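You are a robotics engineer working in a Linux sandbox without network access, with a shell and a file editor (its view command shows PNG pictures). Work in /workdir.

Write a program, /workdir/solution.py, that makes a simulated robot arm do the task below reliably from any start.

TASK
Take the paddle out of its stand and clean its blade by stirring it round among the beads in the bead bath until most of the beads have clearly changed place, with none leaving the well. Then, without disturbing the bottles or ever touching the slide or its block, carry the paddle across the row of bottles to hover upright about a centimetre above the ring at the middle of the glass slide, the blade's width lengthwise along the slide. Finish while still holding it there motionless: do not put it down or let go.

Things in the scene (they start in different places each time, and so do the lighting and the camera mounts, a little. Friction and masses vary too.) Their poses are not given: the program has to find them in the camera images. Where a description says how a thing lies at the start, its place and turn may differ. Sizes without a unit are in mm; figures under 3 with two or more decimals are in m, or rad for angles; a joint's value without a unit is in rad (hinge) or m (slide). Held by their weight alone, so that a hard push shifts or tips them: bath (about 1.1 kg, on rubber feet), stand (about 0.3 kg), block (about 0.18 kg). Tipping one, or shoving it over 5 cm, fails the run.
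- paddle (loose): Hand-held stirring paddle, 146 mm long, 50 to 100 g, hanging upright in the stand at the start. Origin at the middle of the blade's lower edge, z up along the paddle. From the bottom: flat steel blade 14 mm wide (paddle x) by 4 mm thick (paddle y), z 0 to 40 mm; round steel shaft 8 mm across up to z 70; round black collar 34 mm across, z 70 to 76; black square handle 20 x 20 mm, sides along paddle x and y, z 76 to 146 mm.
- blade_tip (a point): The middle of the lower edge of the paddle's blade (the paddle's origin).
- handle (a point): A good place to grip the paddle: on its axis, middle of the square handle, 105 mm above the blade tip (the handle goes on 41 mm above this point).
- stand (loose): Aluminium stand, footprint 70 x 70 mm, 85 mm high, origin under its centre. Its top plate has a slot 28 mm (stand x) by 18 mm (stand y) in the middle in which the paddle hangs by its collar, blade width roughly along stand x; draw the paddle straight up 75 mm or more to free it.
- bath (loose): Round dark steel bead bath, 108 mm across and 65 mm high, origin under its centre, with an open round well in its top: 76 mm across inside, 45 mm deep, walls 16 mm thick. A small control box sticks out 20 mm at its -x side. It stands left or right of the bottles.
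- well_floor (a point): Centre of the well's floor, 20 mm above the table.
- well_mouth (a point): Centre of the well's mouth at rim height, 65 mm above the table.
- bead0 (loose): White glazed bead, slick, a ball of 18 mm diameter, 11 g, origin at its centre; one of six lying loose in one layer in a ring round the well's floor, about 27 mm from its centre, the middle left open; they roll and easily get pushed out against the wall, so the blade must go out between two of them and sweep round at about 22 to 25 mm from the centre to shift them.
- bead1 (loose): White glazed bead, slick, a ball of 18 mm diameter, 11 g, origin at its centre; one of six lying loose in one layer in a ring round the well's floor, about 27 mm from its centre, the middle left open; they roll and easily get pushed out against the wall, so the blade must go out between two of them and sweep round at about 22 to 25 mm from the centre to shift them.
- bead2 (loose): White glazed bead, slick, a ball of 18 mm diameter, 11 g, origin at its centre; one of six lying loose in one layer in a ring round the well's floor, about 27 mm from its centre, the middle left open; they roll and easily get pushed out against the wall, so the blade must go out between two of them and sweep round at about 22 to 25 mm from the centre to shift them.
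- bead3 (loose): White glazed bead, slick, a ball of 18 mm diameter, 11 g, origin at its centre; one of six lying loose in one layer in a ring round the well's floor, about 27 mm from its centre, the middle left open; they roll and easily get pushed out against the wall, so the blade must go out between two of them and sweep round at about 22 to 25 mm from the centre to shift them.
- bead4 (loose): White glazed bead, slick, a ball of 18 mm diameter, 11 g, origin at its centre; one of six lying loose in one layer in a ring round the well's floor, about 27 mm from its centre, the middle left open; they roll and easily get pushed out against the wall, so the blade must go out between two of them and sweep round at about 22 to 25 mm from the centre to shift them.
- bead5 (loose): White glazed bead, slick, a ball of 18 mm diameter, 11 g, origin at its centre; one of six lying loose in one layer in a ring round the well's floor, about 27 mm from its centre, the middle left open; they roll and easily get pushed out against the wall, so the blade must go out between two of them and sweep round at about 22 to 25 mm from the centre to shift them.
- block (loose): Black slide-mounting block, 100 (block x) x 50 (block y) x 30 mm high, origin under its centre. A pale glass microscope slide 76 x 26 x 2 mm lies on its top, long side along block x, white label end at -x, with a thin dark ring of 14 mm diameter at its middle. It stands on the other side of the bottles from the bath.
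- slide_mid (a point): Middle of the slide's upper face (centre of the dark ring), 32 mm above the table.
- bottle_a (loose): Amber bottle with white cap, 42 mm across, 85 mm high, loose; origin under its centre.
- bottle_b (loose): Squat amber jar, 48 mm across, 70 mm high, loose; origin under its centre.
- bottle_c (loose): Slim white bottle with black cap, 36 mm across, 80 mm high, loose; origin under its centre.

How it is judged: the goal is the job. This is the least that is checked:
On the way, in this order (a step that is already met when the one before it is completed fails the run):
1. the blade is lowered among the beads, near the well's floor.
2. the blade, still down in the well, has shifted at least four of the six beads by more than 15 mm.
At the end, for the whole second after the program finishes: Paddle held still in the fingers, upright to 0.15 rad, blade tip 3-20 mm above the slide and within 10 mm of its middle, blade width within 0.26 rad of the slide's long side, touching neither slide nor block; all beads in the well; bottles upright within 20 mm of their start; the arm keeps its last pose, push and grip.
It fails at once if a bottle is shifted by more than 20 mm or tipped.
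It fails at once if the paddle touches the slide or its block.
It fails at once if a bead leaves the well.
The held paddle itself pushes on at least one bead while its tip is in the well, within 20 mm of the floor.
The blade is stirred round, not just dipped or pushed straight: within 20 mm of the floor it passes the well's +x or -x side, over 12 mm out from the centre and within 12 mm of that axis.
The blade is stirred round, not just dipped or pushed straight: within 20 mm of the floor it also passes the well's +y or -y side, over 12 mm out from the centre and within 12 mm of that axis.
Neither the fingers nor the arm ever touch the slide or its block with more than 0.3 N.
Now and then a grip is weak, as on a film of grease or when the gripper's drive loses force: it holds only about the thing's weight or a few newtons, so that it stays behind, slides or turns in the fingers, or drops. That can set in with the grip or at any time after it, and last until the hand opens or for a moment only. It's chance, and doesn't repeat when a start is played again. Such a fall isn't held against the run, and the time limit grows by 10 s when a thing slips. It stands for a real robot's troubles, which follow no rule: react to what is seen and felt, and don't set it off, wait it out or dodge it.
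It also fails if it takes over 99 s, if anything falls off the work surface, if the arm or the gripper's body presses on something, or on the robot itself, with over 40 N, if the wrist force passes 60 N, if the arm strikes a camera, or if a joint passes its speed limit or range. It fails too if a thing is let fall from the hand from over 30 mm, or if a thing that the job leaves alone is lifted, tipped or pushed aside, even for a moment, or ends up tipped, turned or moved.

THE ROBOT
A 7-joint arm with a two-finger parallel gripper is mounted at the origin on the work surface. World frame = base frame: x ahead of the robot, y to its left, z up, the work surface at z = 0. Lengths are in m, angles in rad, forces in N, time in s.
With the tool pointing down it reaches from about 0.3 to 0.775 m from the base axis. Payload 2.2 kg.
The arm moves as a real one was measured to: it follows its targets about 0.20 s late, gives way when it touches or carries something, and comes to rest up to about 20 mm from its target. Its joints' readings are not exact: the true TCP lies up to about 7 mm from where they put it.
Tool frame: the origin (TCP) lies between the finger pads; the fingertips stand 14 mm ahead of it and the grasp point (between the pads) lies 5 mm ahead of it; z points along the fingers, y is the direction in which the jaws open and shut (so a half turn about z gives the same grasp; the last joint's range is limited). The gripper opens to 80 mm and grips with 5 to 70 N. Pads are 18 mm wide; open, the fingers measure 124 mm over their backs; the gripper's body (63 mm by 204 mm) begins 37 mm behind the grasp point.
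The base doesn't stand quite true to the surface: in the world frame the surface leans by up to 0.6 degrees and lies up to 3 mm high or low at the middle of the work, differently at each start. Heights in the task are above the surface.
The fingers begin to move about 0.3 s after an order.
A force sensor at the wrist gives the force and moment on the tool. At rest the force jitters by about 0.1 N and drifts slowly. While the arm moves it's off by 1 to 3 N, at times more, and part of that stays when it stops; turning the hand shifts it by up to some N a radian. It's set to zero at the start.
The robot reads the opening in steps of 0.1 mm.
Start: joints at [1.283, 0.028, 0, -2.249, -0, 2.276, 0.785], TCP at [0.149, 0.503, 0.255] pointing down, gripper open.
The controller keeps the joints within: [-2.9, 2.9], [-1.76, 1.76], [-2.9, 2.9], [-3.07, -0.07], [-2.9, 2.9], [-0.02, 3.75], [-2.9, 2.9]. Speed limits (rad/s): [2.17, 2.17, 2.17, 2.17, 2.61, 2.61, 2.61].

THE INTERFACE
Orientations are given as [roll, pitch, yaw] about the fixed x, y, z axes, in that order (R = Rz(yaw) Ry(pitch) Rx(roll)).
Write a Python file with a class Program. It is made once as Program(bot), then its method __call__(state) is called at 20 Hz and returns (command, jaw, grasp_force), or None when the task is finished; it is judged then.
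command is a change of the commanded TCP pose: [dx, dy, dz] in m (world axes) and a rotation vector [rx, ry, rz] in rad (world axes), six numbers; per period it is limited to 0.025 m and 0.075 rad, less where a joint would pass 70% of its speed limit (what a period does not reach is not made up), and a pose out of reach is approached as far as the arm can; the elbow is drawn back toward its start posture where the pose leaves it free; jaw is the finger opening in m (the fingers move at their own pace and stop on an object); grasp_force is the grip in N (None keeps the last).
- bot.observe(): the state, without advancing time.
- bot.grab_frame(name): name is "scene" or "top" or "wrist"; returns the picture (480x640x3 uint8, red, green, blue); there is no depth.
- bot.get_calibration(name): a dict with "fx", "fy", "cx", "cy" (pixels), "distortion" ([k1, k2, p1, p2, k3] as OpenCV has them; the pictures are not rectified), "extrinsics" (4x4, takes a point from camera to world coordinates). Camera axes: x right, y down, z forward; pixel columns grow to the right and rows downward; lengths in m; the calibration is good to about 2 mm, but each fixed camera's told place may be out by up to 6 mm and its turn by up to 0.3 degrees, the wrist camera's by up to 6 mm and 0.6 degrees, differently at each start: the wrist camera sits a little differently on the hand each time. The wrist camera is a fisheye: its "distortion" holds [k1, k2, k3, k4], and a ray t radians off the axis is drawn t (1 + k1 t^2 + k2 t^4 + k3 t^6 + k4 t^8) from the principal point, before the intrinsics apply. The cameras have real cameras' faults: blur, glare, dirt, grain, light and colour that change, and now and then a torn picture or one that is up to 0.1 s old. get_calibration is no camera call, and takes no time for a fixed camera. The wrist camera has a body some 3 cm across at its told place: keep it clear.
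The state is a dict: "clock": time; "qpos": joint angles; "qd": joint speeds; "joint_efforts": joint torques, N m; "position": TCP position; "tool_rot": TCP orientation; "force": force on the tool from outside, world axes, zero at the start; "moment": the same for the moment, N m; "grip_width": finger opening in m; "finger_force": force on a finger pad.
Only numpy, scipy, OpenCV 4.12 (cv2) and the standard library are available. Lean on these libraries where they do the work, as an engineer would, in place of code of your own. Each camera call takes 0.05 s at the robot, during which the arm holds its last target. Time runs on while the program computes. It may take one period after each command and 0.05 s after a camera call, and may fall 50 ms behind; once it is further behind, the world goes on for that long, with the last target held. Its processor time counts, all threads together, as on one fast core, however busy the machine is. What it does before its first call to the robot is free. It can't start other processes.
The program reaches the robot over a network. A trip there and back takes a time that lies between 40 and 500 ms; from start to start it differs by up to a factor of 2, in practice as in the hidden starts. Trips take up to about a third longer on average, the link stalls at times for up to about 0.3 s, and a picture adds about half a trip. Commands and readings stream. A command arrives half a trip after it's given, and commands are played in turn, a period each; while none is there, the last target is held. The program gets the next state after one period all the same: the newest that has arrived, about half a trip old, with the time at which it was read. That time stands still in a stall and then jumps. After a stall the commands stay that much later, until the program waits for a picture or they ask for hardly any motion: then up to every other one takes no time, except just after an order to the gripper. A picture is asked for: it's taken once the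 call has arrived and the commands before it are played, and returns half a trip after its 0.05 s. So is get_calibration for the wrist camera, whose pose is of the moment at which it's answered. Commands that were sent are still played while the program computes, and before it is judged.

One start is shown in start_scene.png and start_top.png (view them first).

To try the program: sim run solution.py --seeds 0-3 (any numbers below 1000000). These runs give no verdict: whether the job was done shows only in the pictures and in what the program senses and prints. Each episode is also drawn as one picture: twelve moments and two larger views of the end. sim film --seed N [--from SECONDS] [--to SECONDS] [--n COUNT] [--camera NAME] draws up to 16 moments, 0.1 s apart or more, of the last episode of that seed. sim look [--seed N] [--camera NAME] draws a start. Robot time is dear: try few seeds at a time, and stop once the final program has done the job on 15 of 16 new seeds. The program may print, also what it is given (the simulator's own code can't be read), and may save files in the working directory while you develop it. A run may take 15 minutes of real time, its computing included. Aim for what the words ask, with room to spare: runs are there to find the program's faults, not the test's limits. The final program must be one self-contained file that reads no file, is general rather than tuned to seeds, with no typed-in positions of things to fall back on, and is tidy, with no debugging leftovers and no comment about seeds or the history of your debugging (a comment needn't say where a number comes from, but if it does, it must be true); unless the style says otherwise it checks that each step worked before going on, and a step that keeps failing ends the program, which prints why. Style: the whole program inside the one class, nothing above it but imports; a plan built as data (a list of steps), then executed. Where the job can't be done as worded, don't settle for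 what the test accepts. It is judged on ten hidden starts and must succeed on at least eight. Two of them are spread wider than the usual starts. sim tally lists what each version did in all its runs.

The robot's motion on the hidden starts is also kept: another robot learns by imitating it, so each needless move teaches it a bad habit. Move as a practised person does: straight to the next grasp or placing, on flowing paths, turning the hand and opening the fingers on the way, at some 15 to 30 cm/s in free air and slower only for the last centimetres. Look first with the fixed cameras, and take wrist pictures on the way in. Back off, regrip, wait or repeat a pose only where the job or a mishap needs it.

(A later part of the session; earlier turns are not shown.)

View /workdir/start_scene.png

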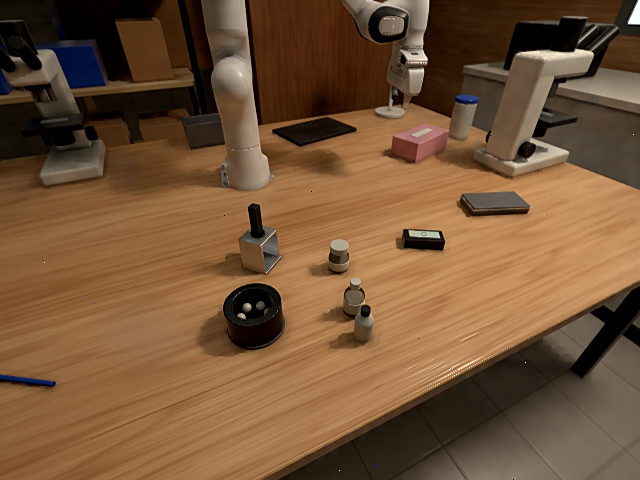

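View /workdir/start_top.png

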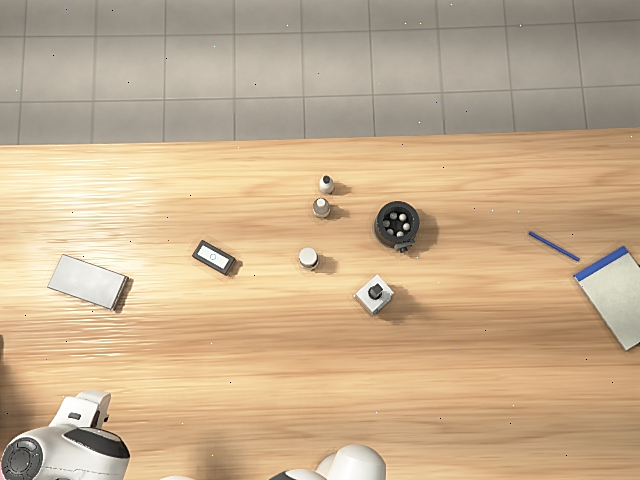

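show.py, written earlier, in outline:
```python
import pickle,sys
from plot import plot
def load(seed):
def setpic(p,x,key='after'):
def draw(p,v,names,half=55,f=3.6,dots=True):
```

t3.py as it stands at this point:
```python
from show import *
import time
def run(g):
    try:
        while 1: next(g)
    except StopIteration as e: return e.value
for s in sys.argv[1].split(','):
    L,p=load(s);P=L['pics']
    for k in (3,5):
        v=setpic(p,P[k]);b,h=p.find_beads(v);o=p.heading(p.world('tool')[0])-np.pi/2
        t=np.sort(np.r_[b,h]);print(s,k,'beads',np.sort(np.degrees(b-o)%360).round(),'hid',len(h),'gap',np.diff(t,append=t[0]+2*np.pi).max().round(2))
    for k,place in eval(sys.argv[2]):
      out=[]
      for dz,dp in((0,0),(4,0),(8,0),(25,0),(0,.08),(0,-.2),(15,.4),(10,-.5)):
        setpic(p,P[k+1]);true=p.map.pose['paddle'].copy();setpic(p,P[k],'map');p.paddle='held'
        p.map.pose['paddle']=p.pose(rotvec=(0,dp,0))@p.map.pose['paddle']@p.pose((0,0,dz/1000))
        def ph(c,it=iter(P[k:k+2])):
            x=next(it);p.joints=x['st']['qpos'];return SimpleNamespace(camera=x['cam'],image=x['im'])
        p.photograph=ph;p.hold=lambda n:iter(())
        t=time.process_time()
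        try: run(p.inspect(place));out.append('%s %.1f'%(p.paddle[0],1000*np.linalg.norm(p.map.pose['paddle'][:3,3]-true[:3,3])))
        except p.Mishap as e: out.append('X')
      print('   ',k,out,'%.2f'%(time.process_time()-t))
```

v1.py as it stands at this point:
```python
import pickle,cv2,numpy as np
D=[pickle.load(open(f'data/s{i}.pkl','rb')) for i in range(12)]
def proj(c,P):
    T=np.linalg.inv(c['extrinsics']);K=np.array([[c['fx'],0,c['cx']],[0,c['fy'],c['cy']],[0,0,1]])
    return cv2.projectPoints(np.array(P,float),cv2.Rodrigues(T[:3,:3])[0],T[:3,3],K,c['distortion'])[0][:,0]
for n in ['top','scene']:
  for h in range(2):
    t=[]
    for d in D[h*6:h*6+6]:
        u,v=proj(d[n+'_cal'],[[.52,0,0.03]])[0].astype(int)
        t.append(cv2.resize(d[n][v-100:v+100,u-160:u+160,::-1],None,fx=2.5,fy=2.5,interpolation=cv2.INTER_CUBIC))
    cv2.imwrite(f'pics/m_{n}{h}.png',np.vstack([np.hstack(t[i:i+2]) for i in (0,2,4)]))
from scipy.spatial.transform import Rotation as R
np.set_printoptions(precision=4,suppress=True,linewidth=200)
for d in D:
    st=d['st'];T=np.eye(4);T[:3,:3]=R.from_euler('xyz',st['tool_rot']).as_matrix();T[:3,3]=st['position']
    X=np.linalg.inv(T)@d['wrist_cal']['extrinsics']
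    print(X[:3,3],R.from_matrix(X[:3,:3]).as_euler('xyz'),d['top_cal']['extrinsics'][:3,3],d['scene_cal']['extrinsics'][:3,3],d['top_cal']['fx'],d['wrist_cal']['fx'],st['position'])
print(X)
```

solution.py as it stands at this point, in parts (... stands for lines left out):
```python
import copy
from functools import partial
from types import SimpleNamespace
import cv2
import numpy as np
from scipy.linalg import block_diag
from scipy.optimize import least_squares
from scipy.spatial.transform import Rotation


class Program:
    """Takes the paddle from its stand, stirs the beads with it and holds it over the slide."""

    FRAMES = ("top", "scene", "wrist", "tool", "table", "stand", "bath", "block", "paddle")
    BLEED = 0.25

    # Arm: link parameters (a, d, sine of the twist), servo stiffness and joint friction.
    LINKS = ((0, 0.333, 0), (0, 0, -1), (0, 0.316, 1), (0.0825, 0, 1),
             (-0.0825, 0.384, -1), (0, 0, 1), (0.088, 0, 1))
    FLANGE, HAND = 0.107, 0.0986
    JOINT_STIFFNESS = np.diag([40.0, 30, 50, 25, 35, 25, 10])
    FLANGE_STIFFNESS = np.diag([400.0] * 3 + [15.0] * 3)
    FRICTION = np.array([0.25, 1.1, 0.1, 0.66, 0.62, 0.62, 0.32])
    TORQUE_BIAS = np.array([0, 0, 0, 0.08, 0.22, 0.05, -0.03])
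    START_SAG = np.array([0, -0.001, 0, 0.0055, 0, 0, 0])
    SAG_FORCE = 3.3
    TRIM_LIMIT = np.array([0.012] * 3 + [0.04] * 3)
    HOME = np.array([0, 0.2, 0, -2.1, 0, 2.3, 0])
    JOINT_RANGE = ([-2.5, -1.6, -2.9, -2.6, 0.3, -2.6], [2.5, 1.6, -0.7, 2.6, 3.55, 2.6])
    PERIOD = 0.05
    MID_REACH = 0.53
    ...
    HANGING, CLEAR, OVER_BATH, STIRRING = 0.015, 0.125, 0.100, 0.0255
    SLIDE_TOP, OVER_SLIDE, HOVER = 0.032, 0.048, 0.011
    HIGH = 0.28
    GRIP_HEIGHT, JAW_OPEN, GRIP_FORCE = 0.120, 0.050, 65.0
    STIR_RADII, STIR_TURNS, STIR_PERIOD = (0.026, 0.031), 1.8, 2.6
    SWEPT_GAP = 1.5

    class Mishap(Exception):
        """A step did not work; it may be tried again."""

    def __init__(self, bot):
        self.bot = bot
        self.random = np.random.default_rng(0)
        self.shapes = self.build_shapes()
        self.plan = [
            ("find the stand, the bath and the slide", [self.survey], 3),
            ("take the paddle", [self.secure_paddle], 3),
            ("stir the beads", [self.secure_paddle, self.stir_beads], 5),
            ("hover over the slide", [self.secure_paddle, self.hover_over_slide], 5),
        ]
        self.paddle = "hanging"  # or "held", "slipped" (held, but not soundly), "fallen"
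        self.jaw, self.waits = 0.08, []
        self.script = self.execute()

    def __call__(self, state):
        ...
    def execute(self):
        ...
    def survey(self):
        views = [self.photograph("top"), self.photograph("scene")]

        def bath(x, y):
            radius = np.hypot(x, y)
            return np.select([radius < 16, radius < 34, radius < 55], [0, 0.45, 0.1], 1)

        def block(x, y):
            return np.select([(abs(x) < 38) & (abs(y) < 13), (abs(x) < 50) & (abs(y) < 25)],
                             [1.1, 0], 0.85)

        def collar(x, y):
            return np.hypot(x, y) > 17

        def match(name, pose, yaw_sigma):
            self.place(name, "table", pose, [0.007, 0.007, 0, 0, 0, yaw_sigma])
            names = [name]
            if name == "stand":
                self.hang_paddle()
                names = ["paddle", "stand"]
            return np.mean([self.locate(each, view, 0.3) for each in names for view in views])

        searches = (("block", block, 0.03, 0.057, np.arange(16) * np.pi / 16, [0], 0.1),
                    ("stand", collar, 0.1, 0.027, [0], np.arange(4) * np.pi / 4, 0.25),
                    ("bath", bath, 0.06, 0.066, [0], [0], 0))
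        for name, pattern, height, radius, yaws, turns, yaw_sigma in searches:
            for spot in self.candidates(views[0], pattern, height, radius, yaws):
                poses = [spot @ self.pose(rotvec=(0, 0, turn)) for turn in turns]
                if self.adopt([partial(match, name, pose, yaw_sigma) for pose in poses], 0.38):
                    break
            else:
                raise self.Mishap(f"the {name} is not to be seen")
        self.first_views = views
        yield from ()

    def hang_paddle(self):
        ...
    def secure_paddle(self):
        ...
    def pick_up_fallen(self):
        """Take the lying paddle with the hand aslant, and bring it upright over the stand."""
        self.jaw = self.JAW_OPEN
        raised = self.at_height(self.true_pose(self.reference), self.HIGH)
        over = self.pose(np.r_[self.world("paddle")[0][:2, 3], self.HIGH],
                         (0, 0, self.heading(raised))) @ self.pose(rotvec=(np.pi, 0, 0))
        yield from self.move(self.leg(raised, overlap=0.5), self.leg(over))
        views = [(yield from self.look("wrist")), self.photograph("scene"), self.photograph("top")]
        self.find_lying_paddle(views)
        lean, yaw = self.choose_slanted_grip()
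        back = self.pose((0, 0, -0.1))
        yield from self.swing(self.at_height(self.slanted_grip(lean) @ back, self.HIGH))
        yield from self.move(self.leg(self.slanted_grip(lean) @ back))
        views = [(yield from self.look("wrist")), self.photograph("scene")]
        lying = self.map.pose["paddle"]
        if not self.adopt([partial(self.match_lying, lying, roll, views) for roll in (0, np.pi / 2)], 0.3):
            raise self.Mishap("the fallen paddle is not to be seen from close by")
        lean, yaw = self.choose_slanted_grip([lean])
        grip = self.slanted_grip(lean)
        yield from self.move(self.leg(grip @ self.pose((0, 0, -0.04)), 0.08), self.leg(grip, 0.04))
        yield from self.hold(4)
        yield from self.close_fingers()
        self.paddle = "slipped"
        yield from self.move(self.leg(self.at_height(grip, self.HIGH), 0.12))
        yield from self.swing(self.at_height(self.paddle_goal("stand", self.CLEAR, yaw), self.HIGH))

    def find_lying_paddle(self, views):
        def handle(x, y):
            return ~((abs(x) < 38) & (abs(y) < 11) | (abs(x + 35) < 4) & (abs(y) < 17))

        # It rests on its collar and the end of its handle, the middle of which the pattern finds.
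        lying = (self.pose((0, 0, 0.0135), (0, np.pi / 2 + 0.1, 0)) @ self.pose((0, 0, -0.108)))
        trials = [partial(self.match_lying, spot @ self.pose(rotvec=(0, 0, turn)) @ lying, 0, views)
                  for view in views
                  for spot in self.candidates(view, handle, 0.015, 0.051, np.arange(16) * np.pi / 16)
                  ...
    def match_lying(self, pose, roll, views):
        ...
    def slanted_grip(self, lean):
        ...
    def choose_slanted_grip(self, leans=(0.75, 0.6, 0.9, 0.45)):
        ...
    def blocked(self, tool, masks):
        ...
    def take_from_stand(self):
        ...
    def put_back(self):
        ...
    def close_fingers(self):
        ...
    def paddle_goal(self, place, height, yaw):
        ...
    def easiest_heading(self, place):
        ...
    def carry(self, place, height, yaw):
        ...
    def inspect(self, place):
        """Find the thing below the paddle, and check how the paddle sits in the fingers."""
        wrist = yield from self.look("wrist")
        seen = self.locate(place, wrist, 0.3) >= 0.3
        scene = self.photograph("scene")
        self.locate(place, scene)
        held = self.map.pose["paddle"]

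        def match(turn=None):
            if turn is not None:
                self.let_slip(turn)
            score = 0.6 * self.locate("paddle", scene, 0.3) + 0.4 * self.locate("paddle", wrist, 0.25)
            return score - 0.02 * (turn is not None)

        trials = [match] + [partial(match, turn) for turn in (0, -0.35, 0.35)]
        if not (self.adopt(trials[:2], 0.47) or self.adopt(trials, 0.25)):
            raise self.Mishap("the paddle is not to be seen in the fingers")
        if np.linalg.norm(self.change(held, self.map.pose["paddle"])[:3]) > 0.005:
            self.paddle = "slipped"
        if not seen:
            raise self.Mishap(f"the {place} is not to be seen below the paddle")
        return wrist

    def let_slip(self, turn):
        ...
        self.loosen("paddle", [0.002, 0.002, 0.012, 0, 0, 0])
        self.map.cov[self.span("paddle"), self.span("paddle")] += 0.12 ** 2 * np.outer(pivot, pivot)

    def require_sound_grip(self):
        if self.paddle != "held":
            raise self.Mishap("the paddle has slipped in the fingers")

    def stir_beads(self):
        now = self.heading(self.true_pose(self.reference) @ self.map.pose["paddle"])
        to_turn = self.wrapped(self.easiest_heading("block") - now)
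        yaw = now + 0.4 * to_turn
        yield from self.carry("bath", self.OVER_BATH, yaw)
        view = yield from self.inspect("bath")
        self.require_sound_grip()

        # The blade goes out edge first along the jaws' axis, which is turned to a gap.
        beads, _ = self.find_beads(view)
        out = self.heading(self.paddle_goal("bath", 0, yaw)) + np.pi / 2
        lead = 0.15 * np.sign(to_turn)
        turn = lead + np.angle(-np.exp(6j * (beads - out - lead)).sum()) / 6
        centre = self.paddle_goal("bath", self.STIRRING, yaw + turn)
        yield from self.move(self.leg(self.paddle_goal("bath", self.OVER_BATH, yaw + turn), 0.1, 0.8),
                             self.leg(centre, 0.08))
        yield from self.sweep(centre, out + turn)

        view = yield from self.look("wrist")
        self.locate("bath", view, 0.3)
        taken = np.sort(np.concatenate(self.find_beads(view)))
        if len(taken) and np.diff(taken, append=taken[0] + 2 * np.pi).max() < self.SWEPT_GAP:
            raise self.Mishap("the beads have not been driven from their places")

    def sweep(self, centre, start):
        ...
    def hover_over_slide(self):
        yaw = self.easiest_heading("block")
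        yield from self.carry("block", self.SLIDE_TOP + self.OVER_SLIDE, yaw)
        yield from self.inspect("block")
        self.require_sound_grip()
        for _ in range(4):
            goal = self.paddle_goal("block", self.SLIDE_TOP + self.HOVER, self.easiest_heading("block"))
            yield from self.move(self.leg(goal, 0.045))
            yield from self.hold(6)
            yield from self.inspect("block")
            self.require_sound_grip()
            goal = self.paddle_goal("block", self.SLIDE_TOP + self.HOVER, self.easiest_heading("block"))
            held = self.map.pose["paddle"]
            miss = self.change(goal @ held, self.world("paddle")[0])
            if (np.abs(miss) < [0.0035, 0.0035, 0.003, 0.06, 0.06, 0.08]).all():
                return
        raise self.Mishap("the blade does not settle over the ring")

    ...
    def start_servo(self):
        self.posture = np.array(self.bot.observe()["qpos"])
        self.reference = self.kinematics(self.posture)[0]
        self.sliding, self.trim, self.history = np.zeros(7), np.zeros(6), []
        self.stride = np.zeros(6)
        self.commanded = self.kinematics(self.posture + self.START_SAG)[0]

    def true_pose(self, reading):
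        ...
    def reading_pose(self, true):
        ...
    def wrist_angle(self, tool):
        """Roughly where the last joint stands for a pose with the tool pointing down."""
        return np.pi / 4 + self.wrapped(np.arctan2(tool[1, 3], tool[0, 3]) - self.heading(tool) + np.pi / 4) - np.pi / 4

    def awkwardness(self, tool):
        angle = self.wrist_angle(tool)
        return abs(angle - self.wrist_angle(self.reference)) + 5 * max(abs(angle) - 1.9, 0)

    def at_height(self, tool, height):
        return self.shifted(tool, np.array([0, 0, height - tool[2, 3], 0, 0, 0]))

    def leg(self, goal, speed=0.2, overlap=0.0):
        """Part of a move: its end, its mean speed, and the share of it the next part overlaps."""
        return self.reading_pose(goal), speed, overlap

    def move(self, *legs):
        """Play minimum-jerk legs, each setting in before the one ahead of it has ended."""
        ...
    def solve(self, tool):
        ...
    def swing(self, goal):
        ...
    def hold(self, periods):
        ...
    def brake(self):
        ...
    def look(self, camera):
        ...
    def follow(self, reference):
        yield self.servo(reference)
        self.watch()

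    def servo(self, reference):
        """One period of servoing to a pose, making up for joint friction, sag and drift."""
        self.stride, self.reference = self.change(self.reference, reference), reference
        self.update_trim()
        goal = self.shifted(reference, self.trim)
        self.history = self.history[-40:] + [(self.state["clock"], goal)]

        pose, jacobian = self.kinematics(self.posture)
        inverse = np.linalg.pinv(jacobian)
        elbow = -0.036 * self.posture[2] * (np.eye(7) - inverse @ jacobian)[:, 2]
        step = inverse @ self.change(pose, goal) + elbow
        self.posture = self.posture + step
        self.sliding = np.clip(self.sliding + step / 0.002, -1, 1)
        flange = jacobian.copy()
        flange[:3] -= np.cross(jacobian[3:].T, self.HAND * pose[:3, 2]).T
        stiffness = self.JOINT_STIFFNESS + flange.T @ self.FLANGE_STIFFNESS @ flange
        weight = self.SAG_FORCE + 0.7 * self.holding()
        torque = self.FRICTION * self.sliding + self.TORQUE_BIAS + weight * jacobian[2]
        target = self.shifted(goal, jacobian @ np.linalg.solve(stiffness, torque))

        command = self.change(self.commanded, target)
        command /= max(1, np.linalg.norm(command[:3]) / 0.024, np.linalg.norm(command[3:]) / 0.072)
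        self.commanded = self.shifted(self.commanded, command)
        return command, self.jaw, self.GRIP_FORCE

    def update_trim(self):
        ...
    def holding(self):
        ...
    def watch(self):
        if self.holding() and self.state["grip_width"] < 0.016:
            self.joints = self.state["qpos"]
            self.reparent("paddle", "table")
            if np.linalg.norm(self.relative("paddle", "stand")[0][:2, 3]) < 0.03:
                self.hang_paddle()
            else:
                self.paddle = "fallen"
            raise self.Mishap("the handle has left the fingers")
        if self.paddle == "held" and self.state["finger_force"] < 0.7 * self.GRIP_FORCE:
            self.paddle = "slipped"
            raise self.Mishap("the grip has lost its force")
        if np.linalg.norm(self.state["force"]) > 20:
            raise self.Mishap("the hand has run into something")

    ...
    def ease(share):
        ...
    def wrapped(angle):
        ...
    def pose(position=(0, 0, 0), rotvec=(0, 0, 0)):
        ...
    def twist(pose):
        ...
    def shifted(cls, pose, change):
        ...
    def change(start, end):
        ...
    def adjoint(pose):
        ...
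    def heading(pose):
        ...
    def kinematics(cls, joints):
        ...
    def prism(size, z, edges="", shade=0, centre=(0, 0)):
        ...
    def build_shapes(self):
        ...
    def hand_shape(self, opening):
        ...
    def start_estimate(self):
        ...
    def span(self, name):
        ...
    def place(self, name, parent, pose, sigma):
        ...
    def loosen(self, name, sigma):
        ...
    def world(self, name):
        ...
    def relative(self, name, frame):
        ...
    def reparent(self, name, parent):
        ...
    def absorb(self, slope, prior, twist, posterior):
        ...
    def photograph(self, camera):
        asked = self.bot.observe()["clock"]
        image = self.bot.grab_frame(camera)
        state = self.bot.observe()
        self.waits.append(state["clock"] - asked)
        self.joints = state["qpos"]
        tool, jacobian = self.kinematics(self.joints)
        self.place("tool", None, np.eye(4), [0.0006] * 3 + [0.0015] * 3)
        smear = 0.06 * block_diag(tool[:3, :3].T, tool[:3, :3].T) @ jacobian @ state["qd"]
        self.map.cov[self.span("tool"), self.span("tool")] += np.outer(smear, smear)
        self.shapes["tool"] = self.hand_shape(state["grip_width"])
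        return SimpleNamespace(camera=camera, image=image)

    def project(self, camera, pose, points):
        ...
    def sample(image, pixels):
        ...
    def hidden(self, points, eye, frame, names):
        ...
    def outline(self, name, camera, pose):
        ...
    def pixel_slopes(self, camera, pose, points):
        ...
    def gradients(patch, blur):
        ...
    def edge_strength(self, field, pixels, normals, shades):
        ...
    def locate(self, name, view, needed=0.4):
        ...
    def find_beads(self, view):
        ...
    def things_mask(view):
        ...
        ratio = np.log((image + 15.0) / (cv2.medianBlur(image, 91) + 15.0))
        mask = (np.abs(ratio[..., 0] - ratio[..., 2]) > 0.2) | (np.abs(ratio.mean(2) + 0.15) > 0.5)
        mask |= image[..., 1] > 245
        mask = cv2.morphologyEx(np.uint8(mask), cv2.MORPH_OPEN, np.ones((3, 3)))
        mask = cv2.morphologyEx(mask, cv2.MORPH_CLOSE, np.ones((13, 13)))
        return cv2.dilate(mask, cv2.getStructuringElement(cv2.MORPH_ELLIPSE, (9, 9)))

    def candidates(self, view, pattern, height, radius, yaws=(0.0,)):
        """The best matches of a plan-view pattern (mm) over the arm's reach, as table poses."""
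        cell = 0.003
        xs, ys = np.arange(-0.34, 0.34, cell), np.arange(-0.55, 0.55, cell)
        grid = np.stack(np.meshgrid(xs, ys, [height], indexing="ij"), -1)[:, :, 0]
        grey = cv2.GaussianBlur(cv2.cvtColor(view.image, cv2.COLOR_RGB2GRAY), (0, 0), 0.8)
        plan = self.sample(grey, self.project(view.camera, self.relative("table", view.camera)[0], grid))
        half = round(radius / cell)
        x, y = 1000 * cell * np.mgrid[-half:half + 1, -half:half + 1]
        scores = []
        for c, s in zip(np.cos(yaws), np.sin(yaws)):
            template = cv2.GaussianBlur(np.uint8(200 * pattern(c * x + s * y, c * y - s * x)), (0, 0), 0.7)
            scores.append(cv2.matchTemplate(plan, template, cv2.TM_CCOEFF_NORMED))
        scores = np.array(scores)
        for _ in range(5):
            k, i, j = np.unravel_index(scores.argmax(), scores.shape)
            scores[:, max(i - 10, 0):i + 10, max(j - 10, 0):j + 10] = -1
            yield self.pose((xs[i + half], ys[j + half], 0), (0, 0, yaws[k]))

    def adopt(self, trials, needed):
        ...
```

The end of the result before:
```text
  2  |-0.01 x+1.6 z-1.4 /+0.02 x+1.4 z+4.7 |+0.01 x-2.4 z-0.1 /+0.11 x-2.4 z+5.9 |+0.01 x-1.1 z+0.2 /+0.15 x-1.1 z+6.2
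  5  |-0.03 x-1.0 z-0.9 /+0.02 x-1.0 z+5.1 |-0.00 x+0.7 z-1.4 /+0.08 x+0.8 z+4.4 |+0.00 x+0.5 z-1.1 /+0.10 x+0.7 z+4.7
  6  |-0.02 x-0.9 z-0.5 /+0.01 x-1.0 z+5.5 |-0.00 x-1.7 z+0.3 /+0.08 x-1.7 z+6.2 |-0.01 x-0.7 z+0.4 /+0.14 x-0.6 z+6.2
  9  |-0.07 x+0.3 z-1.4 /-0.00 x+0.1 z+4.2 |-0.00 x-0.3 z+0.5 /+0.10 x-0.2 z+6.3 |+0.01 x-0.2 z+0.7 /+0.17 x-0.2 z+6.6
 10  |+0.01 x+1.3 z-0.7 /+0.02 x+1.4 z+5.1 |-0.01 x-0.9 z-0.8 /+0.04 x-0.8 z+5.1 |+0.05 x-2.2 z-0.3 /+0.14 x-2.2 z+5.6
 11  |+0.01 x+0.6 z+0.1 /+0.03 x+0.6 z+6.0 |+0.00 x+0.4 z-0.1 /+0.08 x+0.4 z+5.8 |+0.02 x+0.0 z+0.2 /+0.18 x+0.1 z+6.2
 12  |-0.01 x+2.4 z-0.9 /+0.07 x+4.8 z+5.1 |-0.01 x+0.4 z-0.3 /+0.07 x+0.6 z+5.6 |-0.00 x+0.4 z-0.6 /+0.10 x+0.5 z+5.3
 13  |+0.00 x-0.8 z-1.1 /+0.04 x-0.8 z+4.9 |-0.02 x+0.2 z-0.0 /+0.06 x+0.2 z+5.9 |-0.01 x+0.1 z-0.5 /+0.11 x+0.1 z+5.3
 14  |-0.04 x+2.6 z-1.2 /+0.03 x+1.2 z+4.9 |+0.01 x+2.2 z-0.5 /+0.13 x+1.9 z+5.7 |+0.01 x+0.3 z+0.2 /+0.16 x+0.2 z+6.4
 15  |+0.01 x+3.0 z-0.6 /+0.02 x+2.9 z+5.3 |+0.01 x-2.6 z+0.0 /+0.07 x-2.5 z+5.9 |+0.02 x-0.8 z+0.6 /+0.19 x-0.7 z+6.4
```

```bash
cd /workdir; python3 - <<'E'
s=open('p_plan.py').read()
def sub(a,b,new):
    global s
    i=s.index(a);j=s.index(b,i);s=s[:i]+new+s[j:]
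def rep(a,b):
    global s
    assert a in s,a
    s=s.replace(a,b)
rep('''            for spot in self.candidates(views[0], pattern, height, radius, yaws):
''','''            for spot in (spot for view in views
                         for spot in self.candidates(view, pattern, height, radius, yaws)):
''')
rep("for pose in poses], 0.38)","for pose in poses], 0.36)")
rep("self.candidates(view, handle, 0.015, 0.051, np.arange(16) * np.pi / 16)","self.candidates(view, handle, 0.015, 0.051, np.arange(16) * np.pi / 16, 1.35)")
rep('''        views = [(yield from self.look("wrist")), self.photograph("scene")]
        lying''','''        views = [(yield from self.look("wrist"))]
        lying''')
rep("for roll in (0, np.pi / 2)], 0.3)","for roll in (0, np.pi / 2)], 0.35)")
sub('        def match(turn=None)','        if not seen:','''        def displaced():
            shift = (np.linalg.inv(held) @ self.map.pose["paddle"])[:3, 3]
            return np.hypot(*shift[:2]) > 0.006 or abs(shift[2]) > 0.0035

        def match(turn=None):
            if turn is not None:
                self.let_slip(turn)
            score = 0.6 * self.locate("paddle", scene, 0.3) + 0.4 * self.locate("paddle", wrist, 0.25)
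            if turn is None:
                return score
            # A fit that was free to slip counts only if it finds the paddle somewhere new.
            return score + 0.01 if displaced() else score - 0.05

        trials = [match] + [partial(match, turn) for turn in (0, -0.3, 0.3, -0.6, 0.6)]
        if not (self.adopt(trials[:2], 0.42) or self.adopt(trials, 0.25)):
            raise self.Mishap("the paddle is not to be seen in the fingers")
        if displaced():
            self.paddle = "slipped"
''')
rep('''        if self.paddle != "held":
''','''        self.watch()
        if self.paddle != "held":
''')
rep('''    def stir_beads(self):
''','''    def stir_beads(self):
        if self.stirred:
            return
''')
rep('''            raise self.Mishap("the beads have not been driven from their places")
''','''            raise self.Mishap("the beads have not been driven from their places")
        self.stirred = True
''')
rep('''        yield from self.inspect("block")
        self.require_sound_grip()
        for''','''        yield from self.inspect("block")
        # A paddle that gave way unnoticed may have done so among the beads.
        self.stirred = self.paddle == "held"
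        self.require_sound_grip()
        for''')
sub('        for _ in range(4):\n            goal','        raise self.Mishap("the blade does not settle','''
        def goal():
            return self.paddle_goal("block", self.SLIDE_TOP + self.HOVER, self.easiest_heading("block"))

        for _ in range(4):
            yield from self.move(self.leg(goal(), 0.045))
            yield from self.hold(6)
            yield from self.inspect("block")
            self.require_sound_grip()
            miss = self.change(goal() @ self.map.pose["paddle"], self.world("paddle")[0])
            if (np.abs(miss) < self.HOVER_TOLERANCE).all():
                return
''')
rep("np.pi / 4 + self.wrapped(np.arctan2(tool[1, 3], tool[0, 3]) - self.heading(tool) + np.pi / 4) - np.pi / 4","self.wrapped(np.arctan2(tool[1, 3], tool[0, 3]) - self.heading(tool) + np.pi / 4)")
rep("speed=0.2,","speed=0.18,")
rep('''        if np.linalg.norm(self.state["force"]) > 20:
''','''        if np.linalg.norm(self.state["force"]) > 15 and self.state["clock"] > self.bumped + 1:
            # Braking covers 2.5 strides: let it lead back to where the hand really is.
            self.stride = self.change(self.reference, self.kinematics(self.state["qpos"])[0]) / 2.5
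            self.bumped = self.state["clock"]
''')
rep("        self.stride = np.zeros(6)\n","        self.stride, self.bumped = np.zeros(6), -np.inf\n")
rep("        self.stride, self.reference =","        self.stride, self.reference =")
open('p_plan.py','w').write(s)

s=open('p_vis.py').read()
rep("yaws=(0.0,)):","yaws, extent=1.0):")
rep("xs, ys = np.arange(-0.34, 0.34, cell), np.arange(-0.55, 0.55, cell)","xs, ys = (np.arange(-half * extent, half * extent, cell) for half in (0.34, 0.55))")
rep("        state = self.bot.observe()\n        self.waits","        state = self.state = self.bot.observe()\n        self.waits")
open('p_vis.py','w').write(s)
E
cat > p_const.py <<'E'
    """Takes the paddle from its stand, stirs the beads with it and holds it over the slide.

    Every picture refines one joint estimate of the cameras, the arm, the table and the
    things on it, so the blade is placed relative to what is seen beside it.
    """

    FRAMES = ("top", "scene", "wrist", "tool", "table", "stand", "bath", "block", "paddle")
    MID_REACH = 0.53  # the table frame's origin, about which things are searched for
    BLEED = 0.25  # pixels by which blur widens pale areas

    # The arm: links (a, d, sine of the twist), and a model of its servo and friction.
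    LINKS = ((0, 0.333, 0), (0, 0, -1), (0, 0.316, 1), (0.0825, 0, 1),
             (-0.0825, 0.384, -1), (0, 0, 1), (0.088, 0, 1))
    FLANGE, HAND = 0.107, 0.0986
    JOINT_STIFFNESS = np.diag([40.0, 30, 50, 25, 35, 25, 10])
    FLANGE_STIFFNESS = np.diag([400.0] * 3 + [15.0] * 3)
    FRICTION = np.array([0.25, 1.1, 0.1, 0.66, 0.62, 0.62, 0.32])
    TORQUE_BIAS = np.array([0, 0, 0, 0.08, 0.22, 0.05, -0.03])
    SAG_FORCE = 3.3
    START_SAG = np.array([0, -0.001, 0, 0.0055, 0, 0, 0])
    TRIM_LIMIT = np.array([0.012] * 3 + [0.04] * 3)
    HOME = np.array([0, 0.2, 0, -2.1, 0, 2.3, 0])
    JOINT_RANGE = ([-2.5, -1.6, -2.9, -2.6, 0.3, -2.6],  # all but the third joint
                   [2.5, 1.6, -0.7, 2.6, 3.55, 2.6])
    PERIOD = 0.05

    # Heights of the blade tip: above the table, then above the slide.
    HANGING, CLEAR, OVER_BATH, STIRRING, SLIDE_TOP = 0.015, 0.125, 0.100, 0.0255, 0.032
    OVER_SLIDE, HOVER = 0.048, 0.0115
    HOVER_TOLERANCE = np.array([0.004, 0.004, 0.0035, 0.06, 0.06, 0.08])

    GRIP_HEIGHT = 0.122  # TCP above the blade tip, so the handle's end clears the palm
    JAW_OPEN, GRIP_FORCE = 0.050, 65.0
    HIGH = 0.28  # TCP height at which the hand may turn freely with the paddle
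    STIR_RADII, STIR_TURNS, STIR_PERIOD = (0.026, 0.031), 1.8, 2.6
    SWEPT_GAP = 1.6  # rad between beads once they are driven together; 1.05 at the start

    class Mishap(Exception):
        """A step did not work; it may be tried again."""

    def __init__(self, bot):
        self.bot = bot
        self.random = np.random.default_rng(0)
        self.shapes = self.build_shapes()
        # Each step: what it is for, its actions and its tries. secure_paddle and
        # stir_beads do nothing while what they achieve still holds.
        self.plan = [
            ("find the stand, the bath and the slide", [self.survey], 3),
            ("take the paddle", [self.secure_paddle], 4),
            ("stir the beads", [self.secure_paddle, self.stir_beads], 6),
            ("hover over the slide", [self.secure_paddle, self.stir_beads, self.hover_over_slide], 6),
        ]
        self.paddle = "hanging"  # or "held", "slipped" (held, but not soundly), "fallen"
        self.stirred = False
        self.jaw, self.waits = 0.08, []
        self.script = self.execute()

    def __call__(self, state):
        self.state = state
        return next(self.script, None)

E
cat p_head.py p_const.py p_plan.py p_vis.py > solution.py
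cat > t6.py <<'E'
from show import *
class Bot:
    def __init__(s,d): s.d=d
    def get_calibration(s,n): return s.d[n+'_cal']
    def observe(s): return s.d['st']
    def grab_frame(s,n): return s.d[n]
for i in range(12):
    p=Program(Bot(pickle.load(open(f'data/s{i}.pkl','rb'))));p.start_estimate();ad=p.adopt;out=[]
    def a(trials,needed):
        m=p.map;sc=[]
        for t in trials: p.map=copy.deepcopy(m);sc.append(t())
        p.map=m;out.append(max(sc))
        if len(out)%10==1: keep.append(trials)
        if len(out)%10==0: return ad(keep[-1],0)
        return False
    keep=[];p.adopt=a;list(p.survey());print(i,np.round(out,2).reshape(3,10).tolist())
E
export OMP_NUM_THREADS=1 OPENBLAS_NUM_THREADS=1; python3 t6.py; python3 t3.py 2,6,10,12,14,15 "[(3,'bath'),(6,'block')]" | grep -v beads
```

```text
0 [[0.63, 0.07, 0.1, 0.08, 0.07, 0.04, 0.11, 0.07, 0.13, 0.07], [0.66, 0.06, 0.22, 0.17, 0.24, 0.11, 0.12, 0.66, 0.12, 0.2], [0.58, 0.07, 0.13, 0.05, 0.58, 0.58, 0.17, 0.12, 0.07, 0.12]]
1 [[0.8, 0.14, 0.08, 0.1, 0.79, 0.09, 0.08, 0.1, 0.12, 0.8], [0.69, 0.06, 0.1, 0.31, 0.16, 0.68, 0.16, 0.07, 0.1, 0.28], [0.67, 0.03, 0.05, 0.06, 0.17, 0.03, 0.14, 0.18, 0.05, 0.05]]
2 [[0.74, 0.11, 0.11, 0.08, 0.12, 0.1, 0.72, 0.09, 0.11, 0.11], [0.67, 0.18, 0.06, 0.18, 0.08, 0.67, 0.18, 0.13, 0.24, 0.1], [0.55, 0.18, 0.05, 0.06, 0.07, 0.55, 0.19, 0.19, 0.07, 0.06]]
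3 [[0.75, 0.13, 0.08, 0.12, 0.09, 0.09, 0.1, 0.74, 0.13, 0.07], [0.62, 0.2, 0.2, 0.17, 0.11, 0.62, 0.14, 0.11, 0.08, 0.06], [0.58, 0.16, 0.31, 0.09, 0.07, 0.58, 0.2, 0.06, 0.14, 0.15]]
4 [[0.72, 0.07, 0.07, 0.06, 0.09, 0.07, 0.08, 0.07, 0.7, 0.08], [0.69, 0.2, 0.18, 0.1, 0.1, 0.14, 0.09, 0.69, 0.06, 0.08], [0.68, 0.09, 0.07, 0.03, 0.04, 0.16, 0.05, 0.05, 0.06, 0.21]]
5 [[0.81, 0.12, 0.11, 0.1, 0.18, 0.82, 0.11, 0.12, 0.09, 0.09], [0.67, 0.2, 0.11, 0.2, 0.25, 0.2, 0.14, 0.68, 0.36, 0.25], [0.64, 0.47, 0.19, 0.17, 0.19, 0.21, 0.63, 0.08, 0.19, 0.09]]
6 [[0.73, 0.74, 0.03, 0.05, 0.06, 0.08, 0.06, 0.06, 0.05, 0.06], [0.67, 0.14, 0.09, 0.11, 0.1, 0.1, 0.09, 0.66, 0.14, 0.2], [0.64, 0.05, 0.08, 0.05, 0.64, 0.22, 0.16, 0.19, 0.05, 0.06]]
7 [[0.72, 0.08, 0.13, 0.14, 0.13, 0.72, 0.09, 0.12, 0.1, 0.15], [0.71, 0.21, 0.19, 0.08, 0.08, 0.71, 0.09, 0.12, 0.1, 0.22], [0.55, 0.19, 0.21, 0.19, 0.12, 0.17, 0.55, 0.15, 0.06, 0.06]]
8 [[0.71, 0.07, 0.71, 0.69, 0.07, 0.08, 0.07, 0.07, 0.04, 0.08], [0.65, 0.07, 0.17, 0.41, 0.16, 0.65, 0.14, 0.13, 0.22, 0.1], [0.61, 0.06, 0.06, 0.06, 0.07, 0.16, 0.61, 0.21, 0.61, 0.15]]
9 [[0.76, 0.06, 0.77, 0.04, 0.75, 0.77, 0.05, 0.06, 0.15, 0.04], [0.62, 0.17, 0.12, 0.16, 0.17, 0.06, 0.61, 0.16, 0.14, 0.05], [0.65, 0.19, 0.26, 0.2, 0.19, 0.26, 0.07, 0.1, 0.05, 0.13]]
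10 [[0.65, 0.11, 0.09, 0.12, 0.07, 0.06, 0.09, 0.06, 0.1, 0.13], [0.64, 0.24, 0.09, 0.22, 0.1, 0.13, 0.13, 0.07, 0.63, 0.18], [0.64, 0.06, 0.06, 0.2, 0.65, 0.19, 0.64, 0.04, 0.65, 0.06]]
11 [[0.71, 0.08, 0.08, 0.08, 0.09, 0.04, 0.02, 0.04, 0.12, 0.02], [0.55, 0.13, 0.2, 0.2, 0.24, 0.54, 0.12, 0.06, 0.07, 0.03], [0.69, 0.54, 0.07, 0.06, 0.06, 0.2, 0.12, 0.14, 0.27, 0.09]]
    3 ['h 0.2', 'h 2.0', 's 1.0', 's 1.0', 's 0.9', 's 0.6', 's 1.5', 's 0.8'] 0.13
    6 ['h 0.2', 's 1.7', 's 1.7', 's 1.7', 's 1.8', 's 1.8', 's 1.6', 's 19.0'] 0.13
    3 ['h 0.2', 's 0.9', 's 1.0', 's 1.5', 's 0.9', 's 0.4', 's 0.9', 's 1.2'] 0.40
    6 ['h 0.1', 's 1.0', 's 1.0', 's 1.0', 's 1.1', 's 1.3', 's 1.1', 's 1.3'] 0.11
    3 ['h 0.2', 'h 2.2', 's 0.9', 's 1.1', 's 0.6', 's 0.9', 's 0.9', 's 0.9'] 0.33
    6 ['h 0.1', 'h 2.9', 's 0.8', 's 1.1', 's 0.7', 's 0.7', 's 1.1', 's 0.9'] 0.11
    3 ['h 0.2', 'h 4.6', 's 5.1', 's 5.4', 'h 6.4', 's 20.0', 's 5.6', 's 29.6'] 0.11
    6 ['h 0.0', 's 0.6', 's 0.6', 's 0.8', 's 0.4', 's 0.4', 's 1.3', 's 0.8'] 0.33
    3 ['h 0.2', 'h 2.3', 's 2.8', 's 5.9', 's 1.3', 's 1.0', 's 5.6', 's 3.2'] 0.37
    6 ['h 0.2', 's 1.5', 's 1.6', 's 17.2', 's 1.9', 's 1.9', 's 1.7', 's 1.6'] 0.35
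    3 ['h 0.5', 'h 1.8', 's 1.0', 's 1.1', 's 1.1', 's 1.3', 's 1.3', 's 1.0'] 0.34
    6 ['h 0.1', 's 1.2', 's 1.2', 's 1.2', 's 1.2', 's 1.2', 's 1.1', 's 1.3'] 0.33
```

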